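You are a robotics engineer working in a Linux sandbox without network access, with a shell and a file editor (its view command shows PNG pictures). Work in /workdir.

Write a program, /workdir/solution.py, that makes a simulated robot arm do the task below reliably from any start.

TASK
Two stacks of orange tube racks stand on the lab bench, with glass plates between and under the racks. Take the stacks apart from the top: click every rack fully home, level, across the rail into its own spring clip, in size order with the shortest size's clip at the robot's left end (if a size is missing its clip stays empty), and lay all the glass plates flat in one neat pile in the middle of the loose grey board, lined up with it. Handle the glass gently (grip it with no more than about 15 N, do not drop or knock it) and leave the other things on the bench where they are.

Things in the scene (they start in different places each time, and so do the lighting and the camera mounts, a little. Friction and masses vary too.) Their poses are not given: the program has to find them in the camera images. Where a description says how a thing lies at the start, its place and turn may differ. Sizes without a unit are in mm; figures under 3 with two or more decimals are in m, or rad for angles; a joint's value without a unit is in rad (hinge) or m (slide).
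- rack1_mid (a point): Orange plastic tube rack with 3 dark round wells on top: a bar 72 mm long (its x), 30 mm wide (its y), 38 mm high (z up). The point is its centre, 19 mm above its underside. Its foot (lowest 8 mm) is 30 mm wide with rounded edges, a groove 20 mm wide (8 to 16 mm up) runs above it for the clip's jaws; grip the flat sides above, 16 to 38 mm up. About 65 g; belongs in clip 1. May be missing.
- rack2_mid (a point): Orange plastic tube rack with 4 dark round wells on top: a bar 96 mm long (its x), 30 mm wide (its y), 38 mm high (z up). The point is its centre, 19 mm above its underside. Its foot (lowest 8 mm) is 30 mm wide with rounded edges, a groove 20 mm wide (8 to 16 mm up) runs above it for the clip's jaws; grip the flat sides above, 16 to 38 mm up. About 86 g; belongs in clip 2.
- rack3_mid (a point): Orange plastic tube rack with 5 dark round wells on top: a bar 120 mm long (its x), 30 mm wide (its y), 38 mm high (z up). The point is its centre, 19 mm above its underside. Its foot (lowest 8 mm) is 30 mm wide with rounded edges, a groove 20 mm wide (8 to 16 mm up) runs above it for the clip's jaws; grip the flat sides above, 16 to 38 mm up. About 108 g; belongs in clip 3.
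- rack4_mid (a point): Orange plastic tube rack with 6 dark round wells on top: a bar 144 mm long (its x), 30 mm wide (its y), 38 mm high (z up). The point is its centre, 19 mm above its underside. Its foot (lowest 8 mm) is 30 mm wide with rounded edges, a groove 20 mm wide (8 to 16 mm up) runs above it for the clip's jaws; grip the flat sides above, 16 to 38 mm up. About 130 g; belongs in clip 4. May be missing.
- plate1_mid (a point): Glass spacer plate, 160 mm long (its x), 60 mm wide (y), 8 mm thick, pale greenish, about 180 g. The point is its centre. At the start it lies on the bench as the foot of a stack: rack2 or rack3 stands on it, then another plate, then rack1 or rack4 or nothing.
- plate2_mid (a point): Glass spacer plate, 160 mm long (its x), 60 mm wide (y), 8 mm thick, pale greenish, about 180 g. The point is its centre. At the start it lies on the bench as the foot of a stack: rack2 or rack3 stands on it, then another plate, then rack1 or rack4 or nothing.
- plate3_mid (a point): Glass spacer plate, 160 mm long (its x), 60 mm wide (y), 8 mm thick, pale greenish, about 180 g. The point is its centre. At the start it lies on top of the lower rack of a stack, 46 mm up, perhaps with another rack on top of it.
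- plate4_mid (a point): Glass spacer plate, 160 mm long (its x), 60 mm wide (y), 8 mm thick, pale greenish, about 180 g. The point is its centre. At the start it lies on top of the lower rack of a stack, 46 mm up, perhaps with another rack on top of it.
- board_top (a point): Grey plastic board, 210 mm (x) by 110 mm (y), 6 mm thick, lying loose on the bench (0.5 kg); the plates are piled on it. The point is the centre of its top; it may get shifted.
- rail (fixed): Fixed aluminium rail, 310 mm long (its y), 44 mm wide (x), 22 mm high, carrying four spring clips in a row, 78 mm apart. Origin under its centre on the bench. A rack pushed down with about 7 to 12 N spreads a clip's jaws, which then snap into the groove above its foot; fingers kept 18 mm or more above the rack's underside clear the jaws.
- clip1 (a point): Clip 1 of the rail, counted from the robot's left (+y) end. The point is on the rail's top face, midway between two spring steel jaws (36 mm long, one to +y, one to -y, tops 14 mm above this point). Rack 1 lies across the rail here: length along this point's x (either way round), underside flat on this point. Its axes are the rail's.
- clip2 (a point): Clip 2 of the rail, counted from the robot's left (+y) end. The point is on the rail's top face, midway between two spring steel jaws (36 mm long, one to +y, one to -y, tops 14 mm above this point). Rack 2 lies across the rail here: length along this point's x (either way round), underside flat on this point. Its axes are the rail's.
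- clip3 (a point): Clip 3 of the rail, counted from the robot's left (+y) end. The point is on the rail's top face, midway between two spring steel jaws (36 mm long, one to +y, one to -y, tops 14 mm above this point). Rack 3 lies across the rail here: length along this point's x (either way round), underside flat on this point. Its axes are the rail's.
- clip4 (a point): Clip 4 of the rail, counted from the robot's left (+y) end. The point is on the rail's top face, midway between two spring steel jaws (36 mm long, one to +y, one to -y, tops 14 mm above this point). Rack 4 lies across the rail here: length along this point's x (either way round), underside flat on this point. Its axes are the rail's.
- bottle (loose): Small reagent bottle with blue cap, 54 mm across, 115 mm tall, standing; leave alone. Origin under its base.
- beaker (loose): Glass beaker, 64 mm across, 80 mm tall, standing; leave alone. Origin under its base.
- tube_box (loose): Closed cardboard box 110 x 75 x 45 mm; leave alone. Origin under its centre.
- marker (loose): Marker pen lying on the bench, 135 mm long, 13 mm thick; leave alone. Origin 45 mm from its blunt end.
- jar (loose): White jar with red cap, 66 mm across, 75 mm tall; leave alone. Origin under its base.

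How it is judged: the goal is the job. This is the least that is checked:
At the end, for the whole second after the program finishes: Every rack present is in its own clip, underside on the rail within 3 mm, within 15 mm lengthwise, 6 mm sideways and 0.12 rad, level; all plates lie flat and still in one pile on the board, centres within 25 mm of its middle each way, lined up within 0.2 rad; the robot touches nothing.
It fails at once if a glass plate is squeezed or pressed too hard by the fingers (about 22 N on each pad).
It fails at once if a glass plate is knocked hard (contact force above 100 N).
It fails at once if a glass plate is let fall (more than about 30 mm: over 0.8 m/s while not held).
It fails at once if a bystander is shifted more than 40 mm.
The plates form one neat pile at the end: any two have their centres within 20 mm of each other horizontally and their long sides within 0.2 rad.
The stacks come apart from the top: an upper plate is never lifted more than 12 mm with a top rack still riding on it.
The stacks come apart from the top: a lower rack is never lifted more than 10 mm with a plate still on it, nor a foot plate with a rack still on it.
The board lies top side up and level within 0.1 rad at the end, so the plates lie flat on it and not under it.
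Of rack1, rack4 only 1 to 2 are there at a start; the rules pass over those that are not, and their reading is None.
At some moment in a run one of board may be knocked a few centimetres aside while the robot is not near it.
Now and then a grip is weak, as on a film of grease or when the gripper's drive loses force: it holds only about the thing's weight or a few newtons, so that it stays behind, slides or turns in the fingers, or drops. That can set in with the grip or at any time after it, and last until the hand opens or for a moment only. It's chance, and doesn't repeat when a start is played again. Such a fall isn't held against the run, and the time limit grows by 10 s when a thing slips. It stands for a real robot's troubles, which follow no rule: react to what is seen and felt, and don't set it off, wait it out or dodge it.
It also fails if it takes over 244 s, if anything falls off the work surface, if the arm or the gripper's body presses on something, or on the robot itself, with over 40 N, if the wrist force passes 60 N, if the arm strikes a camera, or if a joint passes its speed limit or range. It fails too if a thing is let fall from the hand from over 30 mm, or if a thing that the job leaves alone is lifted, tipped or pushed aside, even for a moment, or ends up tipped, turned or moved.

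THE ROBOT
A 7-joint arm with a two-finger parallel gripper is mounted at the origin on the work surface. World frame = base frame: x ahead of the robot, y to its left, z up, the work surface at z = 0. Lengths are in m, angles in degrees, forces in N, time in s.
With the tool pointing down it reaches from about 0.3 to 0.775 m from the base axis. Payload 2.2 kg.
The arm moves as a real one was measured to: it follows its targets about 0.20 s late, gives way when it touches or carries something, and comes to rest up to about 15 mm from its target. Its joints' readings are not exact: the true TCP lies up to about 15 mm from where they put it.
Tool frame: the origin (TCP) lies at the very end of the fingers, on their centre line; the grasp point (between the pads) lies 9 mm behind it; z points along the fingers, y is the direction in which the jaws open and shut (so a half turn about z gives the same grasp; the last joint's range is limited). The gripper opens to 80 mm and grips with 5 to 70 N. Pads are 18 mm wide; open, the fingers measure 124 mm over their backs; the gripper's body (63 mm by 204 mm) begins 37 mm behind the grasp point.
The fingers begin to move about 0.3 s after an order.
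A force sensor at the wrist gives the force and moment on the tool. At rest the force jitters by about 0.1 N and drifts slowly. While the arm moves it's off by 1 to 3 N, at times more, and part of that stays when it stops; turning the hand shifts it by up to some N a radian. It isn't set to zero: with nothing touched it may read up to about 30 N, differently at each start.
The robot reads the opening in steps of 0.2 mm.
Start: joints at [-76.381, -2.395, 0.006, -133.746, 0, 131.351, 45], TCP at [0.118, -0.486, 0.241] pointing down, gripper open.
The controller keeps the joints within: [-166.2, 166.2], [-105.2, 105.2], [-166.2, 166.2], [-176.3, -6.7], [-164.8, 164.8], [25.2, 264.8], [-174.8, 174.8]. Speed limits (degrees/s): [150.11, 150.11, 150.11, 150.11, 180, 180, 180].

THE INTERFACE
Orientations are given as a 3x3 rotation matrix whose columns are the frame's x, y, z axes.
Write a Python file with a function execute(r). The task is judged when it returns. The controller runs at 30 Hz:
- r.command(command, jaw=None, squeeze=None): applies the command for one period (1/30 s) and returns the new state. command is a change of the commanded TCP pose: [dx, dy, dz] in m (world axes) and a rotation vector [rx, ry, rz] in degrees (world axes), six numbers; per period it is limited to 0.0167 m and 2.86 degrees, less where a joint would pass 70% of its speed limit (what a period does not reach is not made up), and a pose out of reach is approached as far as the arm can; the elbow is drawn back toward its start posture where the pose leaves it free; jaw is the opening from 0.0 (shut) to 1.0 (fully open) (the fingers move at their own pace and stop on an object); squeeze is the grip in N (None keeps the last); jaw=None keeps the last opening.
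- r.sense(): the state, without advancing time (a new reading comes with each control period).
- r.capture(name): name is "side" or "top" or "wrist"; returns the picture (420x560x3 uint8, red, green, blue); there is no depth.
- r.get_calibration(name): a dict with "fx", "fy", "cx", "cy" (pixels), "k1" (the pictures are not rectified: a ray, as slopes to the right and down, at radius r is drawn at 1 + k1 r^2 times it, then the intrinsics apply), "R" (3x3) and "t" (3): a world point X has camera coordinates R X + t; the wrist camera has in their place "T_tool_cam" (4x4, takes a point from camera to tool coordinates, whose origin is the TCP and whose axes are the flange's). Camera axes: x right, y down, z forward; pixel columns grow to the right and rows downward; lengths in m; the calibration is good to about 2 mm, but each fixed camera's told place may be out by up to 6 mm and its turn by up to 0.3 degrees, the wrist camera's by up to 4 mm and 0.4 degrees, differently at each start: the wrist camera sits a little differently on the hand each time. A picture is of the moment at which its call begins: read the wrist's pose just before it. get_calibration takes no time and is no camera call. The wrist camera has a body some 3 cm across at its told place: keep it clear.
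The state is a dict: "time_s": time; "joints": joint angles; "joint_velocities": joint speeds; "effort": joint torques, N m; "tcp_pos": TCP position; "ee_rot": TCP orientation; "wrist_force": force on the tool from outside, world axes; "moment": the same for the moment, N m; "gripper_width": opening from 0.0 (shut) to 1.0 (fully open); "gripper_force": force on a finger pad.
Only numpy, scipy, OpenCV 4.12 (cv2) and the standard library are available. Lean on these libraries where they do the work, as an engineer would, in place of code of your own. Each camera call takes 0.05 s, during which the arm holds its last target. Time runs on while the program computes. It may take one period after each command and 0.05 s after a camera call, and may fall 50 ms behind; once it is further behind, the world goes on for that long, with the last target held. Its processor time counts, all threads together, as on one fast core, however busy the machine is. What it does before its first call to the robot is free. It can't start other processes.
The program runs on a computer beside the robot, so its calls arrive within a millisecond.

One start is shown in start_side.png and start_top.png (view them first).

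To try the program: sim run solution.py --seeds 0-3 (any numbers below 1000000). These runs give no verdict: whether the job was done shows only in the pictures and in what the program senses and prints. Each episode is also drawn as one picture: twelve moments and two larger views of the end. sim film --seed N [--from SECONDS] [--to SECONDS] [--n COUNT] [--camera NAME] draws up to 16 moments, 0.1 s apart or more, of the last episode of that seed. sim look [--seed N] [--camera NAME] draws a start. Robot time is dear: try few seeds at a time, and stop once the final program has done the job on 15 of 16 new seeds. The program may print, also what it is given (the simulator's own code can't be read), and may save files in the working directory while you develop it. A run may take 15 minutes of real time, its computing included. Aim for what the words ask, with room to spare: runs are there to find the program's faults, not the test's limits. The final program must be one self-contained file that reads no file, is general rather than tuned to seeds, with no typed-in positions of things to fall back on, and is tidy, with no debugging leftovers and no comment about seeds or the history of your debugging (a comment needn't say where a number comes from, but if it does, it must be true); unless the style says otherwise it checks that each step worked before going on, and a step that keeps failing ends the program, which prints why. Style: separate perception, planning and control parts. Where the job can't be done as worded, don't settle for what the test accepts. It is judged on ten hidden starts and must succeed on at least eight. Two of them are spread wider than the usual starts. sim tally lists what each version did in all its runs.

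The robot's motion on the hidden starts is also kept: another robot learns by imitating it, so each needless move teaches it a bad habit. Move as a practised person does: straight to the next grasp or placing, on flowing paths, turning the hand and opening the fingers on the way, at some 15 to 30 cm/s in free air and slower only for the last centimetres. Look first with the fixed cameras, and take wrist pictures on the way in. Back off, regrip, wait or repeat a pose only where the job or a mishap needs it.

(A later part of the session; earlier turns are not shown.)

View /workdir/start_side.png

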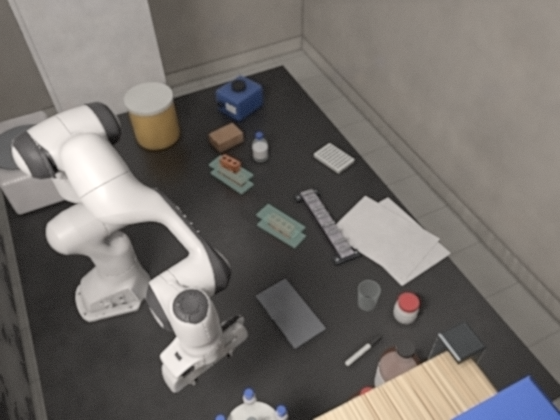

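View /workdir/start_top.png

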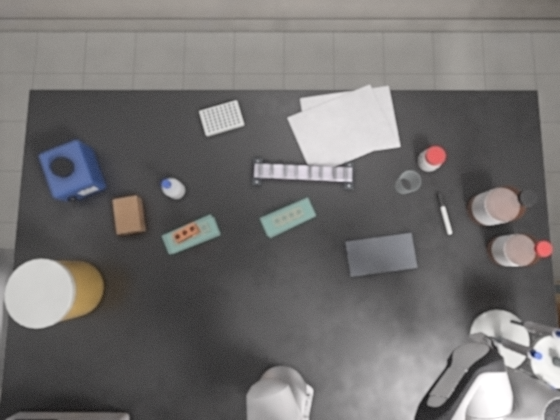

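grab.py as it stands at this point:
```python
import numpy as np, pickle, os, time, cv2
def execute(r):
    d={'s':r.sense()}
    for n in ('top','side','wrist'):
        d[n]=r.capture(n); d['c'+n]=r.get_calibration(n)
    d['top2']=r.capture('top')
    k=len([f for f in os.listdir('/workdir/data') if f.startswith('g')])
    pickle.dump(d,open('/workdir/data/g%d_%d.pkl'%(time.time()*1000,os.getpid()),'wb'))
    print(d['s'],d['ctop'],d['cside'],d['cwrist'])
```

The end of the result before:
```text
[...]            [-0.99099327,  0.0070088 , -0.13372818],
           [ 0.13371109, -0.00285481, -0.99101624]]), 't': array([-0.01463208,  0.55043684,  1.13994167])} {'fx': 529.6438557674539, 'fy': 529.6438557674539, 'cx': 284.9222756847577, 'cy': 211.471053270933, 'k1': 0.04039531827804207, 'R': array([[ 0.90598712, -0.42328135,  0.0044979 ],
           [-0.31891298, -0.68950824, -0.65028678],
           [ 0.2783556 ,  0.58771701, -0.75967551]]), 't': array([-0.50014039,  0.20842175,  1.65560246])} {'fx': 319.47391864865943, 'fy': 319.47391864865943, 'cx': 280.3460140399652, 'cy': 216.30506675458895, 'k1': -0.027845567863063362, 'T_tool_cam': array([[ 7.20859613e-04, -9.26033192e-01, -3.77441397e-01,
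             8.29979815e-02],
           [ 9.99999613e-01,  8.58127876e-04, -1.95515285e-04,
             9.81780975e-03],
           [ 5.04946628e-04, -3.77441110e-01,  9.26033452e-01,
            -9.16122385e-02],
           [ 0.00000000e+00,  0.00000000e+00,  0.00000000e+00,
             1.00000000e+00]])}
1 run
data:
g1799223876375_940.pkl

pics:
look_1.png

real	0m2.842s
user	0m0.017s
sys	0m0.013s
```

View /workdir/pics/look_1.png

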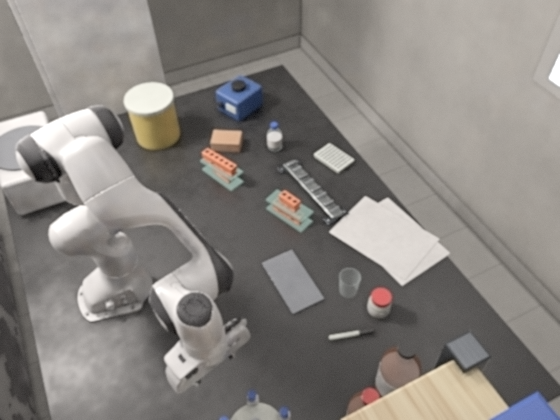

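```bash
cd /workdir; rm data/*; sed -i "s/^    print.*//" grab.py; for s in $(seq 0 15); do sim run grab.py --seeds $s-$s >/dev/null; mv data/g*_*.pkl data/s$s.pkl; done; ls data pics
cat > m.py <<'E'
import pickle,cv2,numpy as np
ims=[pickle.load(open(f'data/s{s}.pkl','rb')) for s in range(16)]
def grid(l,c): return np.vstack([np.hstack(l[i:i+c]) for i in range(0,len(l),c)])
cv2.imwrite('pics/tops.png',grid([d['top'][60:360,40:520,::-1] for d in ims],4))
cv2.imwrite('pics/sides.png',grid([d['side'][80:400,100:500,::-1] for d in ims],4))
for d in ims:
  c=d['ctop'];s=d['cside'];w=d['cwrist']
  print(np.round(-c['R'].T@c['t'],3),round(c['fx']),round(c['k1'],3),np.round(-s['R'].T@s['t'],3),np.round(w['T_tool_cam'][:3,3],4),round(w['fx']),np.round(w['T_tool_cam'][:3,2],3))
E
python3 m.py
```

View /workdir/pics/tops.png

View /workdir/pics/sides.png

```text
data:
s0.pkl
s1.pkl
s10.pkl
s11.pkl
s12.pkl
s13.pkl
s14.pkl
s15.pkl
s2.pkl
s3.pkl
s4.pkl
s5.pkl
s6.pkl
s7.pkl
s8.pkl
s9.pkl

pics:
look_1.png
[ 0.393 -0.015  1.203] 390 0.0 [ 0.059 -1.041  1.396] [ 0.083   0.0098 -0.0916] 319 [-0.377 -0.     0.926]
[ 0.375 -0.005  1.224] 390 0.0 [ 0.058 -1.027  1.41 ] [ 0.083   0.0098 -0.0916] 319 [-0.377 -0.     0.926]
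[0.387 0.012 1.23 ] 390 0.0 [ 0.055 -1.023  1.432] [ 0.083   0.0098 -0.0916] 319 [-0.377 -0.     0.926]
[ 0.4   -0.005  1.231] 390 0.0 [ 0.038 -1.017  1.396] [ 0.083   0.0098 -0.0916] 319 [-0.377 -0.     0.926]
[ 0.376 -0.018  1.228] 390 0.0 [ 0.074 -1.054  1.424] [ 0.083   0.0098 -0.0916] 319 [-0.377 -0.     0.926]
[0.385 0.007 1.215] 390 0.0 [ 0.041 -1.03   1.415] [ 0.083   0.0098 -0.0916] 319 [-0.377 -0.     0.926]
[ 0.413 -0.019  1.218] 390 0.0 [ 0.059 -1.04   1.409] [ 0.083   0.0098 -0.0916] 319 [-0.377 -0.     0.926]
[ 0.372 -0.014  1.208] 390 0.0 [ 0.04  -1.045  1.416] [ 0.083   0.0098 -0.0916] 319 [-0.377 -0.     0.926]
[0.407 0.004 1.22 ] 390 0.0 [ 0.073 -1.039  1.434] [ 0.083   0.0098 -0.0916] 319 [-0.377 -0.     0.926]
[ 0.386 -0.005  1.229] 390 0.0 [ 0.072 -1.024  1.418] [ 0.083   0.0098 -0.0916] 319 [-0.377 -0.     0.926]
[ 0.412 -0.014  1.235] 390 0.0 [ 0.076 -1.022  1.435] [ 0.083   0.0098 -0.0916] 319 [-0.377 -0.     0.926]
[ 0.382 -0.013  1.235] 390 0.0 [ 0.065 -1.043  1.438] [ 0.083   0.0098 -0.0916] 319 [-0.377 -0.     0.926]
[0.395 0.002 1.218] 390 0.0 [ 0.042 -1.022  1.428] [ 0.083   0.0098 -0.0916] 319 [-0.377 -0.     0.926]
[ 0.41  -0.008  1.231] 390 0.0 [ 0.045 -1.035  1.426] [ 0.083   0.0098 -0.0916] 319 [-0.377 -0.     0.926]
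[ 0.407 -0.005  1.222] 390 0.0 [ 0.05  -1.044  1.414] [ 0.083   0.0098 -0.0916] 319 [-0.377 -0.     0.926]
[ 3.83e-01 -1.00e-03  1.23e+00] 390 0.0 [ 0.054 -1.029  1.426] [ 0.083   0.0098 -0.0916] 319 [-0.377 -0.     0.926]
```

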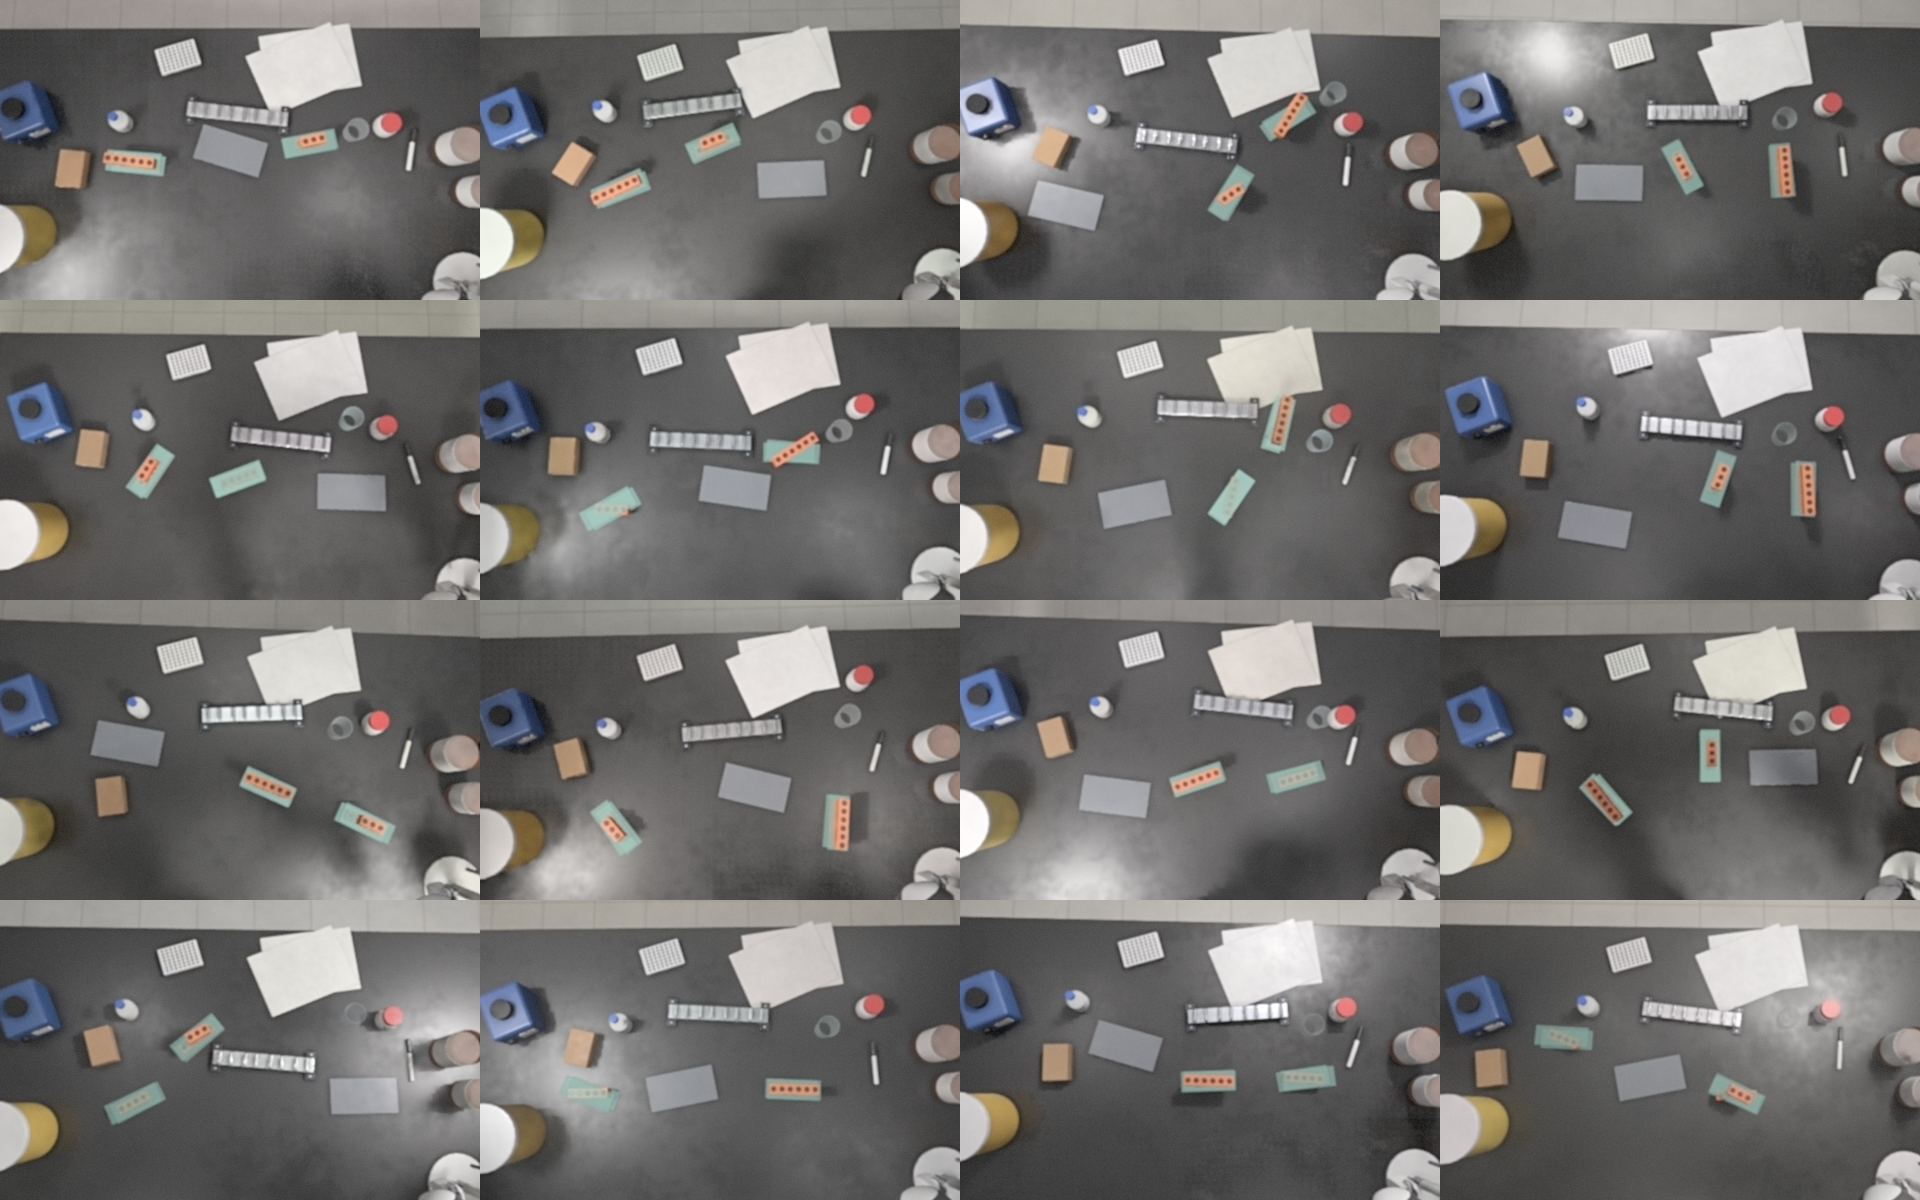

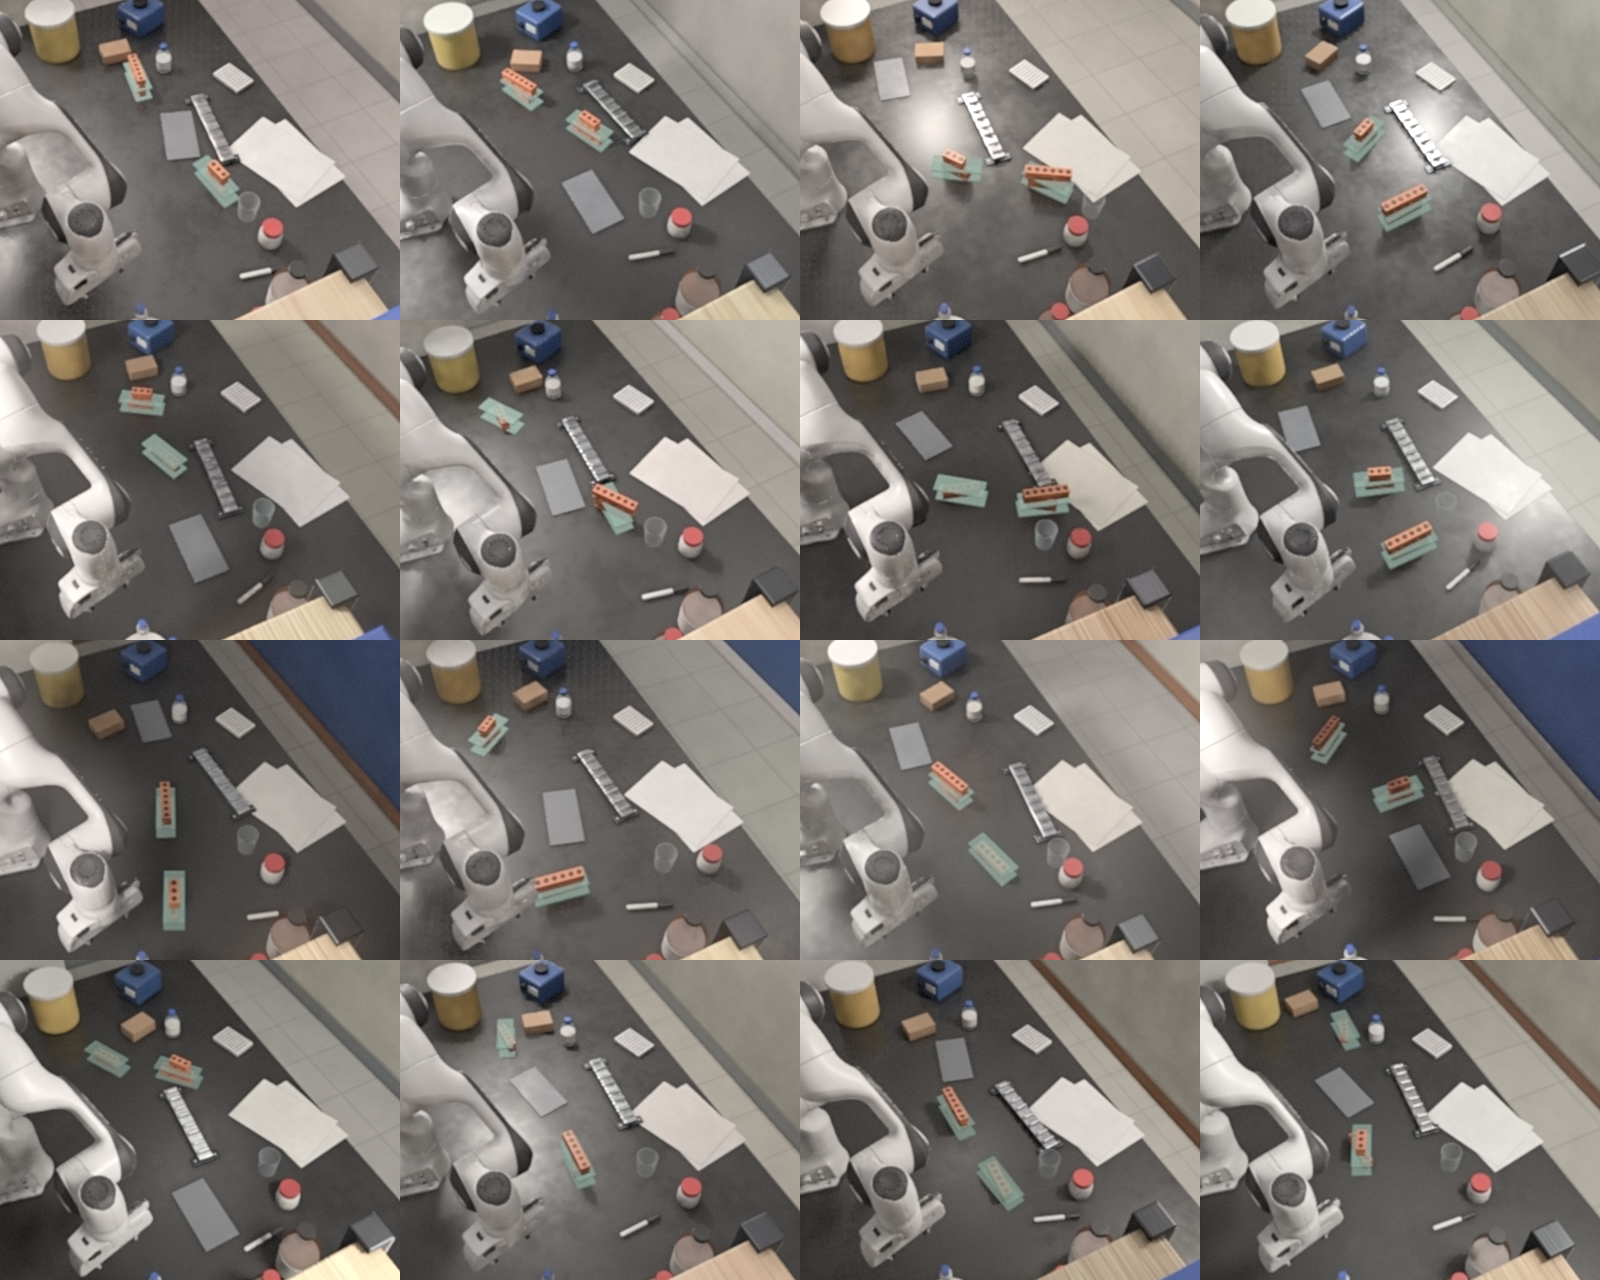

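```bash
cd /workdir; cat > lib.py <<'E'
import numpy as np,cv2,pickle
def proj(c,X,R=None,t=None):
    R=c['R'] if R is None else R; t=c['t'] if t is None else t
    P=X@R.T+t; u=P[...,:2]/P[...,2:]; u=u*(1+c['k1']*(u**2).sum(-1,keepdims=True))
    return u*[c['fx'],c['fy']]+[c['cx'],c['cy']]
def back(c,uv,z):
    u=(np.array(uv,float)-[c['cx'],c['cy']])/[c['fx'],c['fy']]
    d=c['R'].T@np.r_[u,1]; o=-c['R'].T@c['t']; return o+d*(z-o[2])/d[2]
def grid(l,c):
    l=list(l)
    while len(l)%c: l.append(np.zeros_like(l[0]))
    return np.vstack([np.hstack(l[i:i+c]) for i in range(0,len(l),c)])
E
python3 - <<'E'
from lib import *
d=pickle.load(open('data/s0.pkl','rb'))
for uv,z in (((130,160),.092),((314,140),.092),((237,113),.022),((230,151),.006)):
    print(back(d['ctop'],np.array(uv)+[40,60],z))
cv2.imwrite('pics/a.png',np.vstack([cv2.resize(d['top'][130:270,90:470,::-1],None,fx=4,fy=4,interpolation=cv2.INTER_CUBIC),cv2.resize(d['wrist'][:,:,::-1],(1520,1140))]))
print((d['top'].astype(float)-d['top2']).std())
E
cat > ex1.py <<'E'
import numpy as np, pickle
from scipy.spatial.transform import Rotation as Ro
def execute(r):
    s=r.sense(); P=s['tcp_pos'].copy(); R=Ro.from_matrix(s['ee_rot']); log=[]; pics=[]
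    def go(p,yaw,T,hold=1.0,jaw=None):
        nonlocal P,R
        Rg=Ro.from_euler('z',yaw,degrees=True)*Ro.from_euler('x',180,degrees=True)
        p0=P.copy(); R0=R; rv=(Rg*R0.inv()).as_rotvec(); n=int(T*30)
        for i in range(1,n+1+int(hold*30)):
            u=min(1,i/n); u=u**3*(10-15*u+6*u*u)
            pn=p0+u*(np.array(p)-p0); Rn=Ro.from_rotvec(rv*u)*R0
            s=r.command(np.r_[pn-P,(Rn*R.inv()).as_rotvec(degrees=True)],jaw=jaw); P=pn;R=Rn
            log.append((P.copy(),R.as_matrix(),s))
        s=r.sense(); pics.append((s,r.capture('wrist'),r.capture('top'),r.capture('side')))
        print(np.round((s['tcp_pos']-P)*1e3,1),np.round((Ro.from_matrix(s['ee_rot'])*R.inv()).as_rotvec(degrees=True),2),s['wrist_force'].round(1))
    go([.51,-.21,.2],-80,2.5)
    go([.51,-.21,.13],-80,1)
    go([.6,.02,.16],0,2.5,jaw=.6)
    go([.6,.02,.08],0,1,jaw=.4)
    go([.61,.02,.08],0,.5)
    go([.61,.025,.08],0,.5)
    go([.48,.03,.15],85,2,jaw=.75)
    go([.48,.03,.06],85,1,jaw=1)
    go([.46,.31,.17],85,2)
    pickle.dump((log,pics,{n:r.get_calibration(n) for n in('top','side','wrist')}),open('/workdir/data/ex1.pkl','wb'))
E
sim run ex1.py --seeds 0-0
```

View /workdir/pics/a.png

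```text
[0.51729971 0.31714846 0.092     ]
[ 0.57157001 -0.21151172  0.092     ]
[0.6690971  0.01193743 0.022     ]
[0.55274424 0.03443419 0.006     ]
2.5703191369196654
seed 0: ran (24.65 s)
  peaks (forces smoothed over 0.04 s; joint_speed as a share of its limit): {'wrist_N': 0.83, 'joint_speed': 0.42}
  printed:
    [-5.   0.5 -2.3] [-0.06 -0.15  0.47] [  7.7  15.2 -24.9]
    [-3.6 -0.1 -2. ] [0.4  0.82 0.43] [  7.2  14.9 -24.8]
    [-4.  -2.3 -2.1] [-0.6  -0.59 -0.56] [  6.1  14.1 -24.7]
    [-6.3 -2.1 -0.9] [-0.46  0.7  -0.53] [  5.9  14.5 -24.8]
    [-5.8 -2.   0.4] [-0.4  -0.04 -0.53] [  6.3  14.6 -25. ]
    [-5.8 -2.1  0.4] [-0.39 -0.04 -0.47] [  6.   14.2 -24.8]
    [ 2.4 -2.  -4.5] [-0.6   0.96 -0.51] [  6.7  13.  -25. ]
    [-5.4 -0.8  0.2] [ 0.23  0.67 -0.67] [  6.6  13.1 -25. ]
    [-2.1 -4.9 -1.2] [ 0.24 -0.67  0.71] [  6.6  13.  -24.9]
seed 0 drawn, picture: /workdir/pics/film_18_0.png
1 run
```

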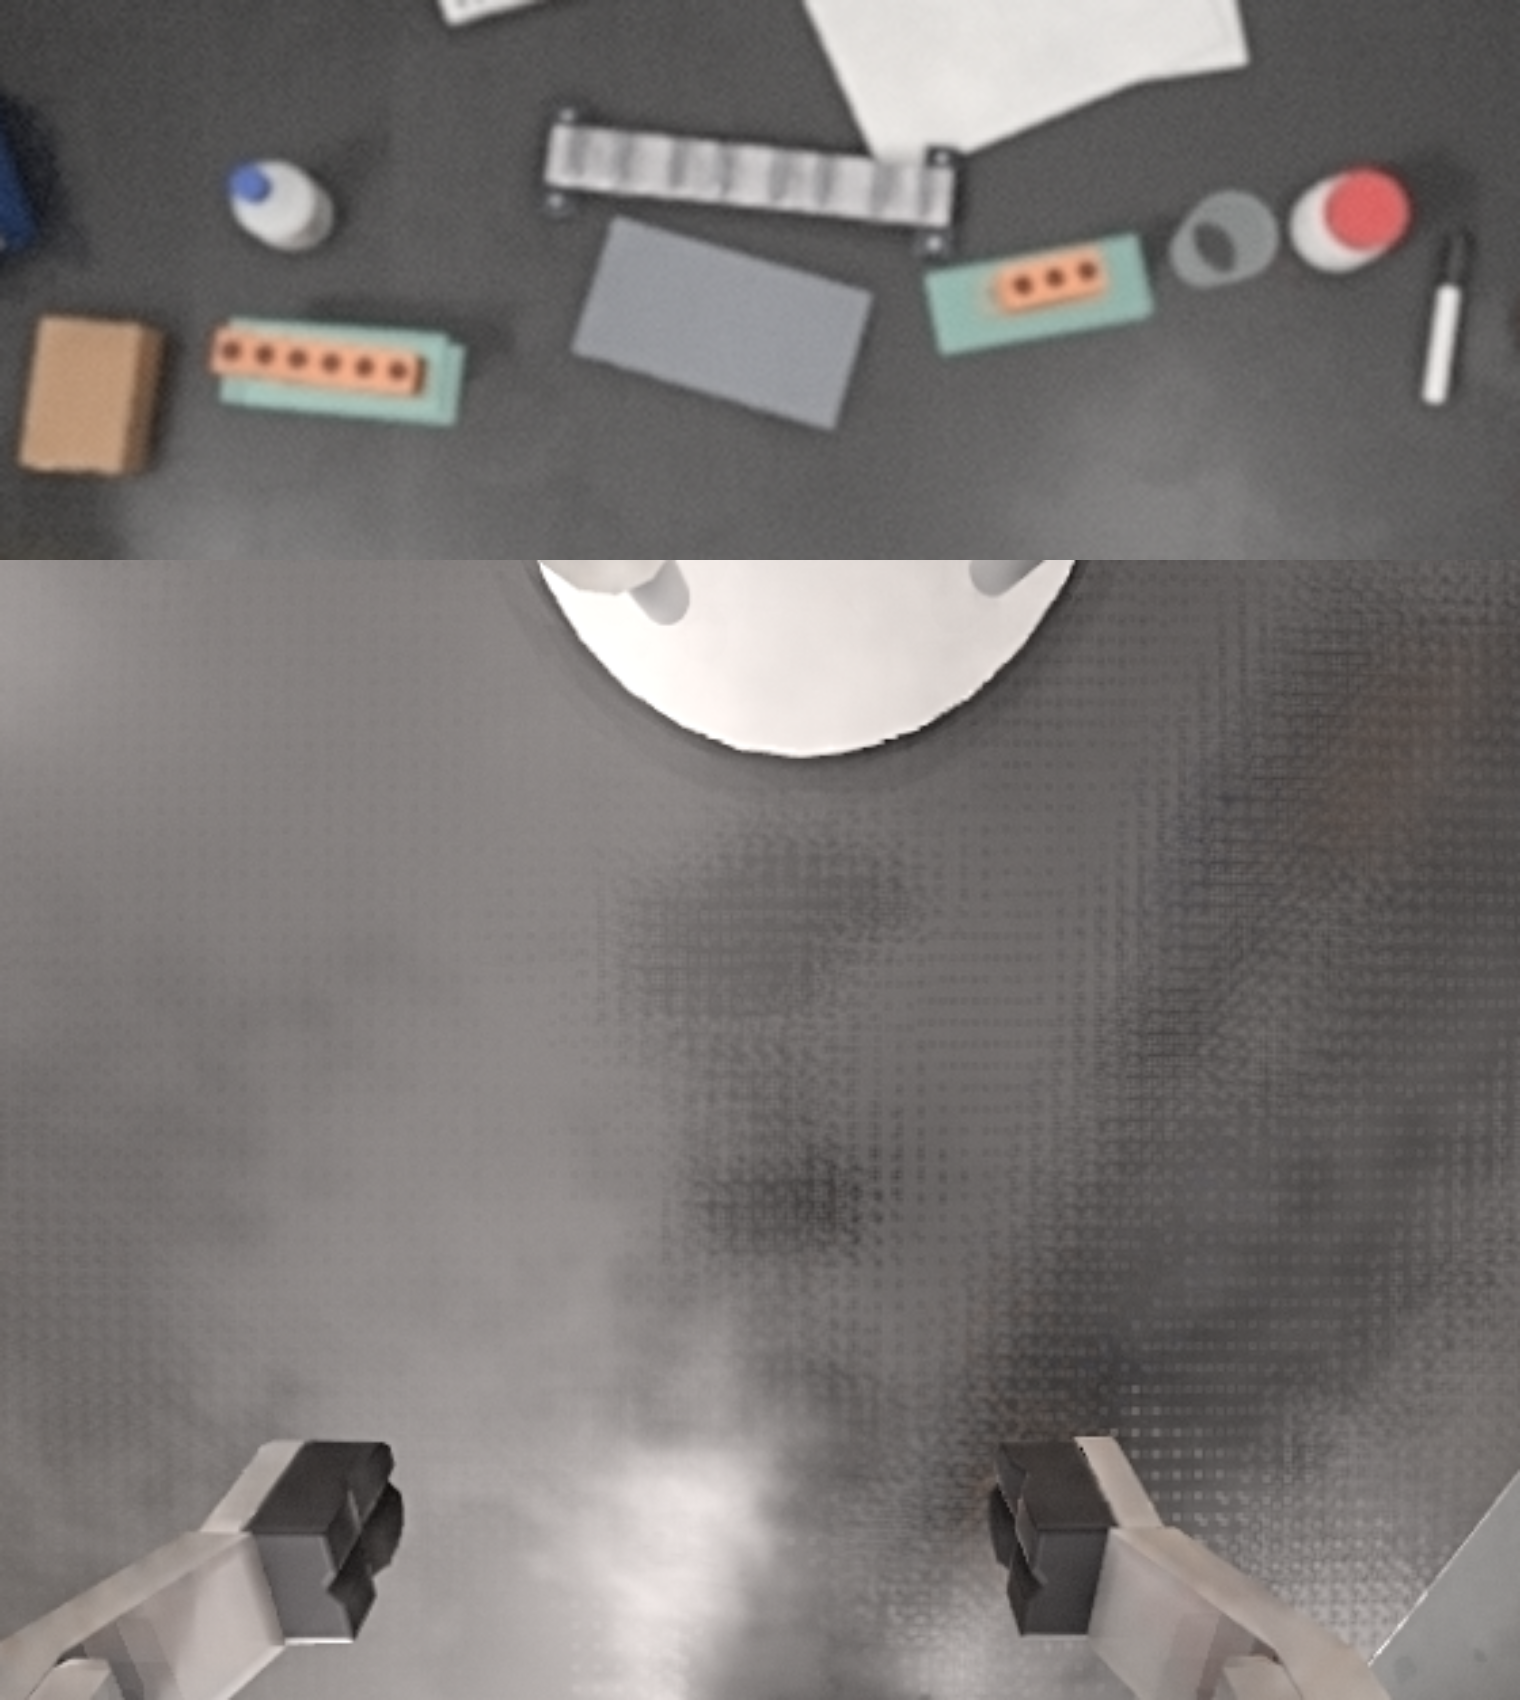

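```bash
cd /workdir; python3 - <<'E'
from lib import *
from scipy.spatial.transform import Rotation as Ro
log,pics,cal=pickle.load(open('data/ex1.pkl','rb'))
cv2.imwrite('pics/a.png',grid([p[1][:,:,::-1] for p in pics],3))
np.set_printoptions(suppress=True,linewidth=200)
for i,(P,R,s) in enumerate(log):
    if i%4==0 and i<480: print(i,round(s['time_s'],2),(P*1e3).round(1),((s['tcp_pos']-log[max(i-6,0)][0])*1e3).round(1),(Ro.from_matrix(s['ee_rot']@log[max(i-6,0)][1].T)).as_rotvec(degrees=True).round(2),s['wrist_force'].round(1),round(s['gripper_width']*80,1))
E
```

View /workdir/pics/a.png

```text
0 0.03 [ 117.7 -485.6  240.9] [-0. -0.  0.] [-0. -0.  0.] [  7.9  14.9 -24.9] 80.0
4 0.17 [ 118.8 -484.9  240.8] [-0. -0.  0.] [-0. -0.  0.] [  7.8  14.9 -24.7] 80.0
8 0.3 [ 123.3 -481.7  240.3] [-0.2 -0.1 -0. ] [0.   0.   0.01] [  7.3  14.7 -24.7] 80.0
12 0.43 [ 133.2 -474.8  239.3] [-0.9 -0.7 -0.5] [0.1  0.04 0.26] [  7.1  14.3 -24.5] 80.0
16 0.57 [ 149.3 -463.5  237.6] [-1.3 -1.7 -2. ] [0.38 0.14 0.54] [  6.9  15.2 -25.9] 80.0
20 0.7 [ 171.7 -447.7  235.2] [-0.2 -2.8 -4.2] [0.83 0.33 0.69] [  5.9  14.3 -24.9] 80.0
24 0.83 [ 200.  -427.8  232.3] [ 2.  -3.3 -5.3] [1.12 0.57 0.84] [  5.6  13.8 -24.5] 80.0
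28 0.97 [ 233.3 -404.4  228.8] [ 4.2 -3.3 -5.3] [1.11 0.82 1.03] [  5.8  13.7 -25.9] 80.0
32 1.1 [ 270.1 -378.5  225. ] [ 6.2 -2.4 -4.9] [1.01 0.94 1.17] [  7.4  14.5 -25.3] 80.0
36 1.23 [ 309.  -351.3  220.9] [ 7.5 -0.9 -4.2] [0.86 0.99 1.28] [  7.4  15.1 -25.2] 80.0
40 1.37 [ 348.  -323.8  216.9] [ 7.1  1.2 -2.7] [0.58 1.02 1.35] [  7.4  17.1 -26.1] 80.0
44 1.5 [ 385.5 -297.5  213. ] [4.3 4.3 0.1] [0.12 0.95 1.35] [  8.3  16.2 -24.7] 80.0
48 1.63 [ 419.8 -273.4  209.4] [-0.2  8.4  1.1] [-0.08  0.72  1.23] [  7.9  15.2 -23.5] 80.0
52 1.77 [ 449.4 -252.6  206.3] [-3.4 10.7  2.3] [0.12 0.34 0.99] [  7.4  17.1 -25.9] 80.0
56 1.9 [ 473.4 -235.7  203.8] [-5.9 10.3  3.2] [0.2  0.17 0.86] [  8.5  15.  -24.8] 80.0
60 2.03 [ 491.1 -223.3  202. ] [-7.3  8.7  3.1] [0.22 0.03 0.78] [  9.1  15.8 -24.6] 80.0
64 2.17 [ 502.5 -215.3  200.8] [-7.6  7.3  2.1] [ 0.3  -0.13  0.73] [  7.5  15.3 -25.4] 80.0
68 2.3 [ 508.2 -211.2  200.2] [-6.9  6.8  0.8] [ 0.44 -0.3   0.7 ] [  7.8  16.3 -24.4] 80.0
72 2.43 [ 509.9 -210.1  200. ] [-6.1  5.8 -0.4] [ 0.56 -0.41  0.64] [  8.   15.3 -25.4] 80.0
76 2.57 [ 510. -210.  200.] [-5.6  4.2 -1.2] [ 0.62 -0.45  0.57] [  8.   14.8 -24.8] 80.0
80 2.7 [ 510. -210.  200.] [-5.2  2.7 -1.6] [ 0.55 -0.43  0.51] [  7.7  15.2 -25.3] 80.0
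84 2.83 [ 510. -210.  200.] [-5.2  1.6 -1.7] [ 0.44 -0.4   0.44] [  7.7  14.9 -24.8] 80.0
88 2.97 [ 510. -210.  200.] [-5.1  1.3 -1.7] [ 0.32 -0.35  0.44] [  7.7  15.  -24.6] 80.0
92 3.1 [ 510. -210.  200.] [-5.   1.2 -1.9] [ 0.22 -0.3   0.46] [  8.   15.2 -25. ] 80.0
96 3.23 [ 510. -210.  200.] [-5.  1. -2.] [ 0.12 -0.25  0.47] [  7.9  14.7 -25.3] 80.0
100 3.37 [ 510. -210.  200.] [-5.   0.8 -2.2] [ 0.03 -0.2   0.47] [  7.6  14.6 -24.8] 80.0
104 3.5 [ 510. -210.  200.] [-5.   0.5 -2.3] [-0.06 -0.15  0.47] [  7.7  15.2 -24.9] 80.0
108 3.78 [ 510.  -210.   198.7] [-5.   0.4 -2.4] [-0.19 -0.09  0.5 ] [  7.4  14.8 -25. ] 80.0
112 3.92 [ 510.  -210.   191.5] [-5.1  0.1 -2.4] [-0.23 -0.05  0.48] [  7.6  15.  -25.1] 80.0
116 4.05 [ 510.  -210.   177.8] [-5.8  0.2 -1.2] [-0.15  0.22  0.47] [  7.6  15.1 -24.4] 80.0
120 4.18 [ 510.  -210.   160.6] [-5.6  0.4  1.3] [0.07 0.47 0.47] [  7.7  14.1 -24.4] 80.0
124 4.32 [ 510.  -210.   144.7] [-4.3  0.4  2.7] [0.35 0.47 0.43] [  7.7  15.1 -24.7] 80.0
128 4.45 [ 510.  -210.   134.1] [-3.9  0.6  1.9] [0.69 0.51 0.37] [  8.2  15.4 -25.8] 80.0
132 4.58 [ 510.  -210.   130.2] [-3.8  0.8  0.5] [0.94 0.6  0.3 ] [  7.9  14.7 -25.6] 80.0
136 4.72 [ 510. -210.  130.] [-3.7  0.9 -0.9] [1.03 0.67 0.29] [  7.5  14.8 -25.2] 80.0
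140 4.85 [ 510. -210.  130.] [-3.6  0.8 -1.5] [0.95 0.69 0.31] [  7.5  14.6 -25.1] 80.0
144 4.98 [ 510. -210.  130.] [-3.4  0.7 -1.5] [0.83 0.67 0.35] [  7.6  15.  -25.1] 80.0
148 5.12 [ 510. -210.  130.] [-3.3  0.6 -1.6] [0.73 0.69 0.37] [  7.3  14.9 -25. ] 80.0
152 5.25 [ 510. -210.  130.] [-3.4  0.4 -1.7] [0.64 0.73 0.39] [  7.2  14.3 -24.8] 80.0
156 5.38 [ 510. -210.  130.] [-3.5  0.2 -1.8] [0.56 0.76 0.4 ] [  7.6  15.  -24.8] 80.0
160 5.52 [ 510. -210.  130.] [-3.5  0.1 -1.9] [0.47 0.79 0.42] [  7.2  14.6 -24.8] 80.0
164 5.65 [ 510. -210.  130.] [-3.6 -0.1 -2. ] [0.4  0.82 0.43] [  7.2  14.9 -24.8] 80.0
168 5.93 [ 510.1 -209.7  130. ] [-3.6 -0.2 -2.1] [0.29 0.87 0.46] [  7.7  15.1 -25. ] 80.0
172 6.07 [ 510.9 -207.6  130.3] [-3.6 -0.2 -2.1] [0.25 0.88 0.47] [  7.6  14.9 -24.7] 80.0
176 6.2 [ 512.9 -202.7  131. ] [-3.4  0.2 -2.3] [0.22 0.9  0.28] [  7.6  14.6 -24.7] 73.9
180 6.33 [ 516.2 -194.2  132.1] [-3.1  0.9 -2.7] [ 0.21  0.9  -0.11] [  7.   14.3 -24.4] 61.1
184 6.47 [ 521.  -182.   133.7] [-3.   1.1 -3.6] [ 0.2   0.9  -0.24] [  6.5  14.2 -24.8] 49.8
188 6.6 [ 527.1 -166.2  135.7] [-3.   1.3 -4.8] [ 0.26  0.87 -0.32] [  6.8  13.8 -25.2] 48.1
192 6.73 [ 534.5 -147.3  138.2] [-2.4  2.4 -5.8] [ 0.42  0.7  -0.41] [  6.9  13.9 -24.6] 47.9
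196 6.87 [ 542.8 -126.2  140.9] [-1.3  3.7 -6.2] [ 0.6   0.38 -0.53] [  7.3  14.9 -23.4] 47.9
200 7.0 [ 551.6 -103.6  143.9] [-0.4  4.6 -6.1] [ 0.62 -0.03 -0.61] [  7.1  14.8 -24.5] 47.9
204 7.13 [560.6 -80.7 146.9] [-0.2  5.2 -5.3] [ 0.59 -0.41 -0.69] [  6.2  15.2 -23.6] 47.9
208 7.27 [569.3 -58.4 149.8] [-1.3  5.6 -3.8] [ 0.55 -0.55 -0.8 ] [  6.1  15.8 -25.1] 47.9
212 7.4 [577.4 -37.7 152.5] [-2.9  5.5 -1.5] [ 0.49 -0.64 -0.93] [  6.4  15.3 -23.5] 47.9
216 7.53 [584.5 -19.6 154.8] [-4.5  5.1  0.6] [ 0.43 -0.71 -1.07] [  6.9  15.6 -25. ] 47.9
220 7.67 [590.4  -4.6 156.8] [-5.4  4.4  1.4] [ 0.43 -0.73 -1.21] [  5.6  15.1 -25.8] 47.9
224 7.8 [594.8   6.7 158.3] [-6.   3.5  1.1] [ 0.45 -0.72 -1.35] [  6.8  15.5 -24.6] 47.9
228 7.93 [597.7  14.2 159.2] [-6.1  2.4  0.6] [ 0.49 -0.69 -1.47] [  6.4  16.1 -24.4] 47.9
232 8.07 [599.4  18.4 159.8] [-5.9  1.8  0.1] [ 0.57 -0.65 -1.53] [  6.1  15.3 -24.9] 47.9
236 8.2 [599.9  19.9 160. ] [-5.7  1.9 -0.2] [ 0.63 -0.63 -1.49] [  6.   14.8 -24.7] 47.9
240 8.33 [600.  20. 160.] [-5.3  1.5 -0.5] [ 0.57 -0.63 -1.35] [  6.4  13.6 -24.4] 47.9
244 8.47 [600.  20. 160.] [-4.9  0.5 -0.8] [ 0.37 -0.63 -1.13] [  6.   14.2 -24.7] 47.9
248 8.6 [600.  20. 160.] [-4.7 -0.6 -1.1] [ 0.15 -0.63 -0.95] [  6.4  14.1 -24.9] 47.9
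252 8.73 [600.  20. 160.] [-4.5 -1.2 -1.3] [-0.07 -0.63 -0.82] [  6.7  14.4 -24.7] 47.9
256 8.87 [600.  20. 160.] [-4.4 -1.6 -1.5] [-0.27 -0.63 -0.71] [  6.2  14.5 -25.1] 47.9
260 9.0 [600.  20. 160.] [-4.3 -2.  -1.7] [-0.47 -0.62 -0.62] [  6.2  14.1 -24.7] 47.9
264 9.13 [600.  20. 160.] [-4.1 -2.2 -1.9] [-0.58 -0.61 -0.58] [  6.1  14.2 -24.8] 47.9
268 9.27 [600.  20. 160.] [-4.1 -2.3 -2.1] [-0.6  -0.6  -0.56] [  6.3  14.2 -24.7] 47.9
272 9.55 [600.   20.  159.3] [-3.9 -2.2 -2.2] [-0.62 -0.58 -0.54] [  6.2  14.2 -24.8] 47.9
276 9.68 [600.   20.  153.1] [-3.9 -2.3 -2.4] [-0.62 -0.55 -0.55] [  6.4  14.  -24.7] 47.9
280 9.82 [600.   20.  139.1] [-4.5 -2.6 -1.6] [-0.67 -0.36 -0.56] [  6.7  14.2 -24.5] 44.6
284 9.95 [600.  20. 120.] [-6.2 -2.7  0.6] [-0.73  0.21 -0.55] [  5.9  14.6 -24.4] 33.9
288 10.08 [600.   20.  100.9] [-6.2 -2.3  2.4] [-0.62  0.43 -0.54] [  6.8  15.1 -24.4] 32.1
292 10.22 [600.   20.   86.9] [-6.5 -2.   2. ] [-0.45  0.6  -0.56] [  5.4  14.7 -25. ] 32.1
296 10.35 [600.   20.   80.7] [-7.5 -1.9  0.2] [-0.32  0.77 -0.59] [  6.3  13.3 -25.9] 32.1
300 10.48 [600.  20.  80.] [-8.5 -2.  -1.5] [-0.3   0.89 -0.6 ] [  6.7  14.4 -25.4] 32.1
304 10.62 [600.  20.  80.] [-8.4 -2.2 -2. ] [-0.38  0.88 -0.57] [  6.4  14.2 -25. ] 32.1
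308 10.75 [600.  20.  80.] [-7.1 -2.2 -1.2] [-0.45  0.74 -0.54] [  6.1  14.2 -24.4] 32.1
312 10.88 [600.  20.  80.] [-6.4 -2.  -0.7] [-0.45  0.66 -0.53] [  6.2  14.5 -24.3] 32.1
316 11.02 [600.  20.  80.] [-6.2 -2.  -0.7] [-0.46  0.66 -0.53] [  6.3  14.4 -24.8] 32.1
320 11.15 [600.  20.  80.] [-6.3 -2.1 -0.8] [-0.46  0.68 -0.53] [  6.1  14.5 -25. ] 32.1
324 11.28 [600.  20.  80.] [-6.3 -2.1 -0.8] [-0.46  0.69 -0.53] [  6.2  14.3 -24.9] 32.1
328 11.42 [600.  20.  80.] [-6.3 -2.1 -0.9] [-0.46  0.7  -0.53] [  6.   14.1 -24.9] 32.1
332 11.7 [600.6  20.   80. ] [-6.2 -2.  -0.9] [-0.46  0.7  -0.52] [  6.1  14.4 -25. ] 32.1
336 11.83 [604.4  20.   80. ] [-6.  -2.1 -0.7] [-0.46  0.67 -0.53] [  5.9  14.3 -25.1] 32.1
340 11.97 [608.8  20.   80. ] [-6.1 -2.2  0.5] [-0.46  0.47 -0.53] [  6.3  14.3 -25.3] 32.1
344 12.1 [610.  20.  80.] [-6.9 -2.2  1.8] [-0.43  0.13 -0.54] [  6.4  14.2 -25.1] 32.1
348 12.23 [610.  20.  80.] [-7.  -2.1  1.6] [-0.41 -0.05 -0.54] [  6.4  14.6 -24.8] 32.1
352 12.37 [610.  20.  80.] [-6.2 -2.1  0.8] [-0.4  -0.05 -0.54] [  6.3  14.7 -25. ] 32.1
356 12.5 [610.  20.  80.] [-6.  -2.   0.4] [-0.4  -0.04 -0.53] [  6.3  14.6 -24.7] 32.1
360 12.63 [610.  20.  80.] [-5.9 -2.   0.4] [-0.4  -0.04 -0.53] [  6.1  14.7 -24.5] 32.1
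364 12.77 [610.  20.  80.] [-5.8 -2.   0.4] [-0.4  -0.05 -0.53] [  6.3  14.5 -24.7] 32.1
368 12.9 [610.  20.  80.] [-5.8 -2.   0.4] [-0.4  -0.04 -0.53] [  6.3  14.8 -24.7] 32.1
372 13.03 [610.  20.  80.] [-5.8 -2.   0.4] [-0.4  -0.04 -0.53] [  6.3  14.6 -24.7] 32.1
376 13.32 [610.   20.1  80. ] [-5.8 -2.   0.4] [-0.41 -0.04 -0.53] [  6.5  14.3 -24.8] 32.1
380 13.45 [610.   21.6  80. ] [-5.8 -1.9  0.4] [-0.4  -0.04 -0.53] [  6.1  14.6 -24.6] 32.1
384 13.58 [610.  24.  80.] [-5.8 -1.8  0.4] [-0.39 -0.04 -0.51] [  6.3  14.4 -24.8] 32.1
388 13.72 [610.  25.  80.] [-5.8 -2.1  0.4] [-0.37 -0.04 -0.4 ] [  6.1  14.4 -25.1] 32.1
392 13.85 [610.  25.  80.] [-5.8 -2.   0.5] [-0.35 -0.05 -0.28] [  6.3  14.5 -24.7] 32.1
396 13.98 [610.  25.  80.] [-5.8 -1.7  0.5] [-0.36 -0.05 -0.26] [  6.1  14.5 -24.6] 32.1
400 14.12 [610.  25.  80.] [-5.8 -1.9  0.4] [-0.37 -0.05 -0.31] [  6.3  14.3 -24.6] 32.1
404 14.25 [610.  25.  80.] [-5.8 -2.2  0.4] [-0.38 -0.05 -0.37] [  6.1  14.5 -24.6] 32.1
408 14.38 [610.  25.  80.] [-5.8 -2.2  0.4] [-0.38 -0.05 -0.4 ] [  6.   14.3 -24.9] 32.1
412 14.52 [610.  25.  80.] [-5.8 -2.2  0.4] [-0.38 -0.05 -0.43] [  6.   14.5 -24.7] 32.1
416 14.65 [610.  25.  80.] [-5.8 -2.1  0.4] [-0.39 -0.05 -0.45] [  6.1  14.3 -24.8] 32.1
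420 14.93 [610.  25.  80.] [-5.8 -2.1  0.4] [-0.4  -0.04 -0.5 ] [  6.2  14.3 -24.9] 32.1
424 15.07 [609.3  25.   80.4] [-5.8 -2.   0.4] [-0.4  -0.04 -0.5 ] [  6.1  14.5 -24.9] 32.1
428 15.2 [606.5  25.1  81.9] [-5.6 -2.   0.3] [-0.4  -0.04 -0.29] [  6.   14.  -24.7] 32.1
432 15.33 [600.7  25.4  85. ] [-4.1 -2.1 -0.5] [-0.4  -0.04 -0.02] [  6.   14.4 -25.2] 41.1
436 15.47 [591.6  25.7  89.9] [ 0.  -2.2 -2.9] [-0.4  -0.02  0.11] [  6.4  14.1 -25. ] 54.1
440 15.6 [579.4  26.2  96.5] [ 3.8 -1.  -6.7] [-0.31  0.21  0.08] [  7.5  13.4 -24.9] 59.7
444 15.73 [564.9  26.7 104.3] [ 5.9  1.4 -9. ] [ 0.05  0.53 -0.13] [  8.1  14.4 -24.8] 60.1
448 15.87 [549.1  27.3 112.8] [ 7.4  2.2 -9.1] [ 0.28  0.77 -0.36] [  7.4  15.  -25.8] 60.1
452 16.0 [532.9  28.  121.5] [ 8.3  1.9 -8.3] [ 0.42  0.95 -0.64] [  6.3  13.7 -23.9] 60.1
456 16.13 [517.6  28.6 129.8] [ 8.6  1.8 -7.4] [ 0.54  1.1  -0.94] [  7.   13.5 -25.8] 60.1
460 16.27 [504.2  29.1 137. ] [ 8.5  1.7 -6.7] [ 0.53  1.16 -1.16] [  7.   12.4 -25.2] 60.1
464 16.4 [493.5  29.5 142.8] [ 8.1  1.3 -6.2] [ 0.3   1.16 -1.26] [  5.   12.2 -24.3] 60.1
468 16.53 [486.   29.8 146.8] [ 7.3  0.6 -5.8] [-0.05  1.09 -1.29] [  5.9  14.  -24.2] 60.1
472 16.67 [481.7  29.9 149.1] [ 6.4 -0.3 -5.3] [-0.4   0.99 -1.27] [  6.3  13.6 -24.2] 60.1
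476 16.8 [480.2  30.  149.9] [ 5.3 -1.1 -4.8] [-0.55  0.92 -1.26] [  7.   13.2 -24.8] 60.1
```

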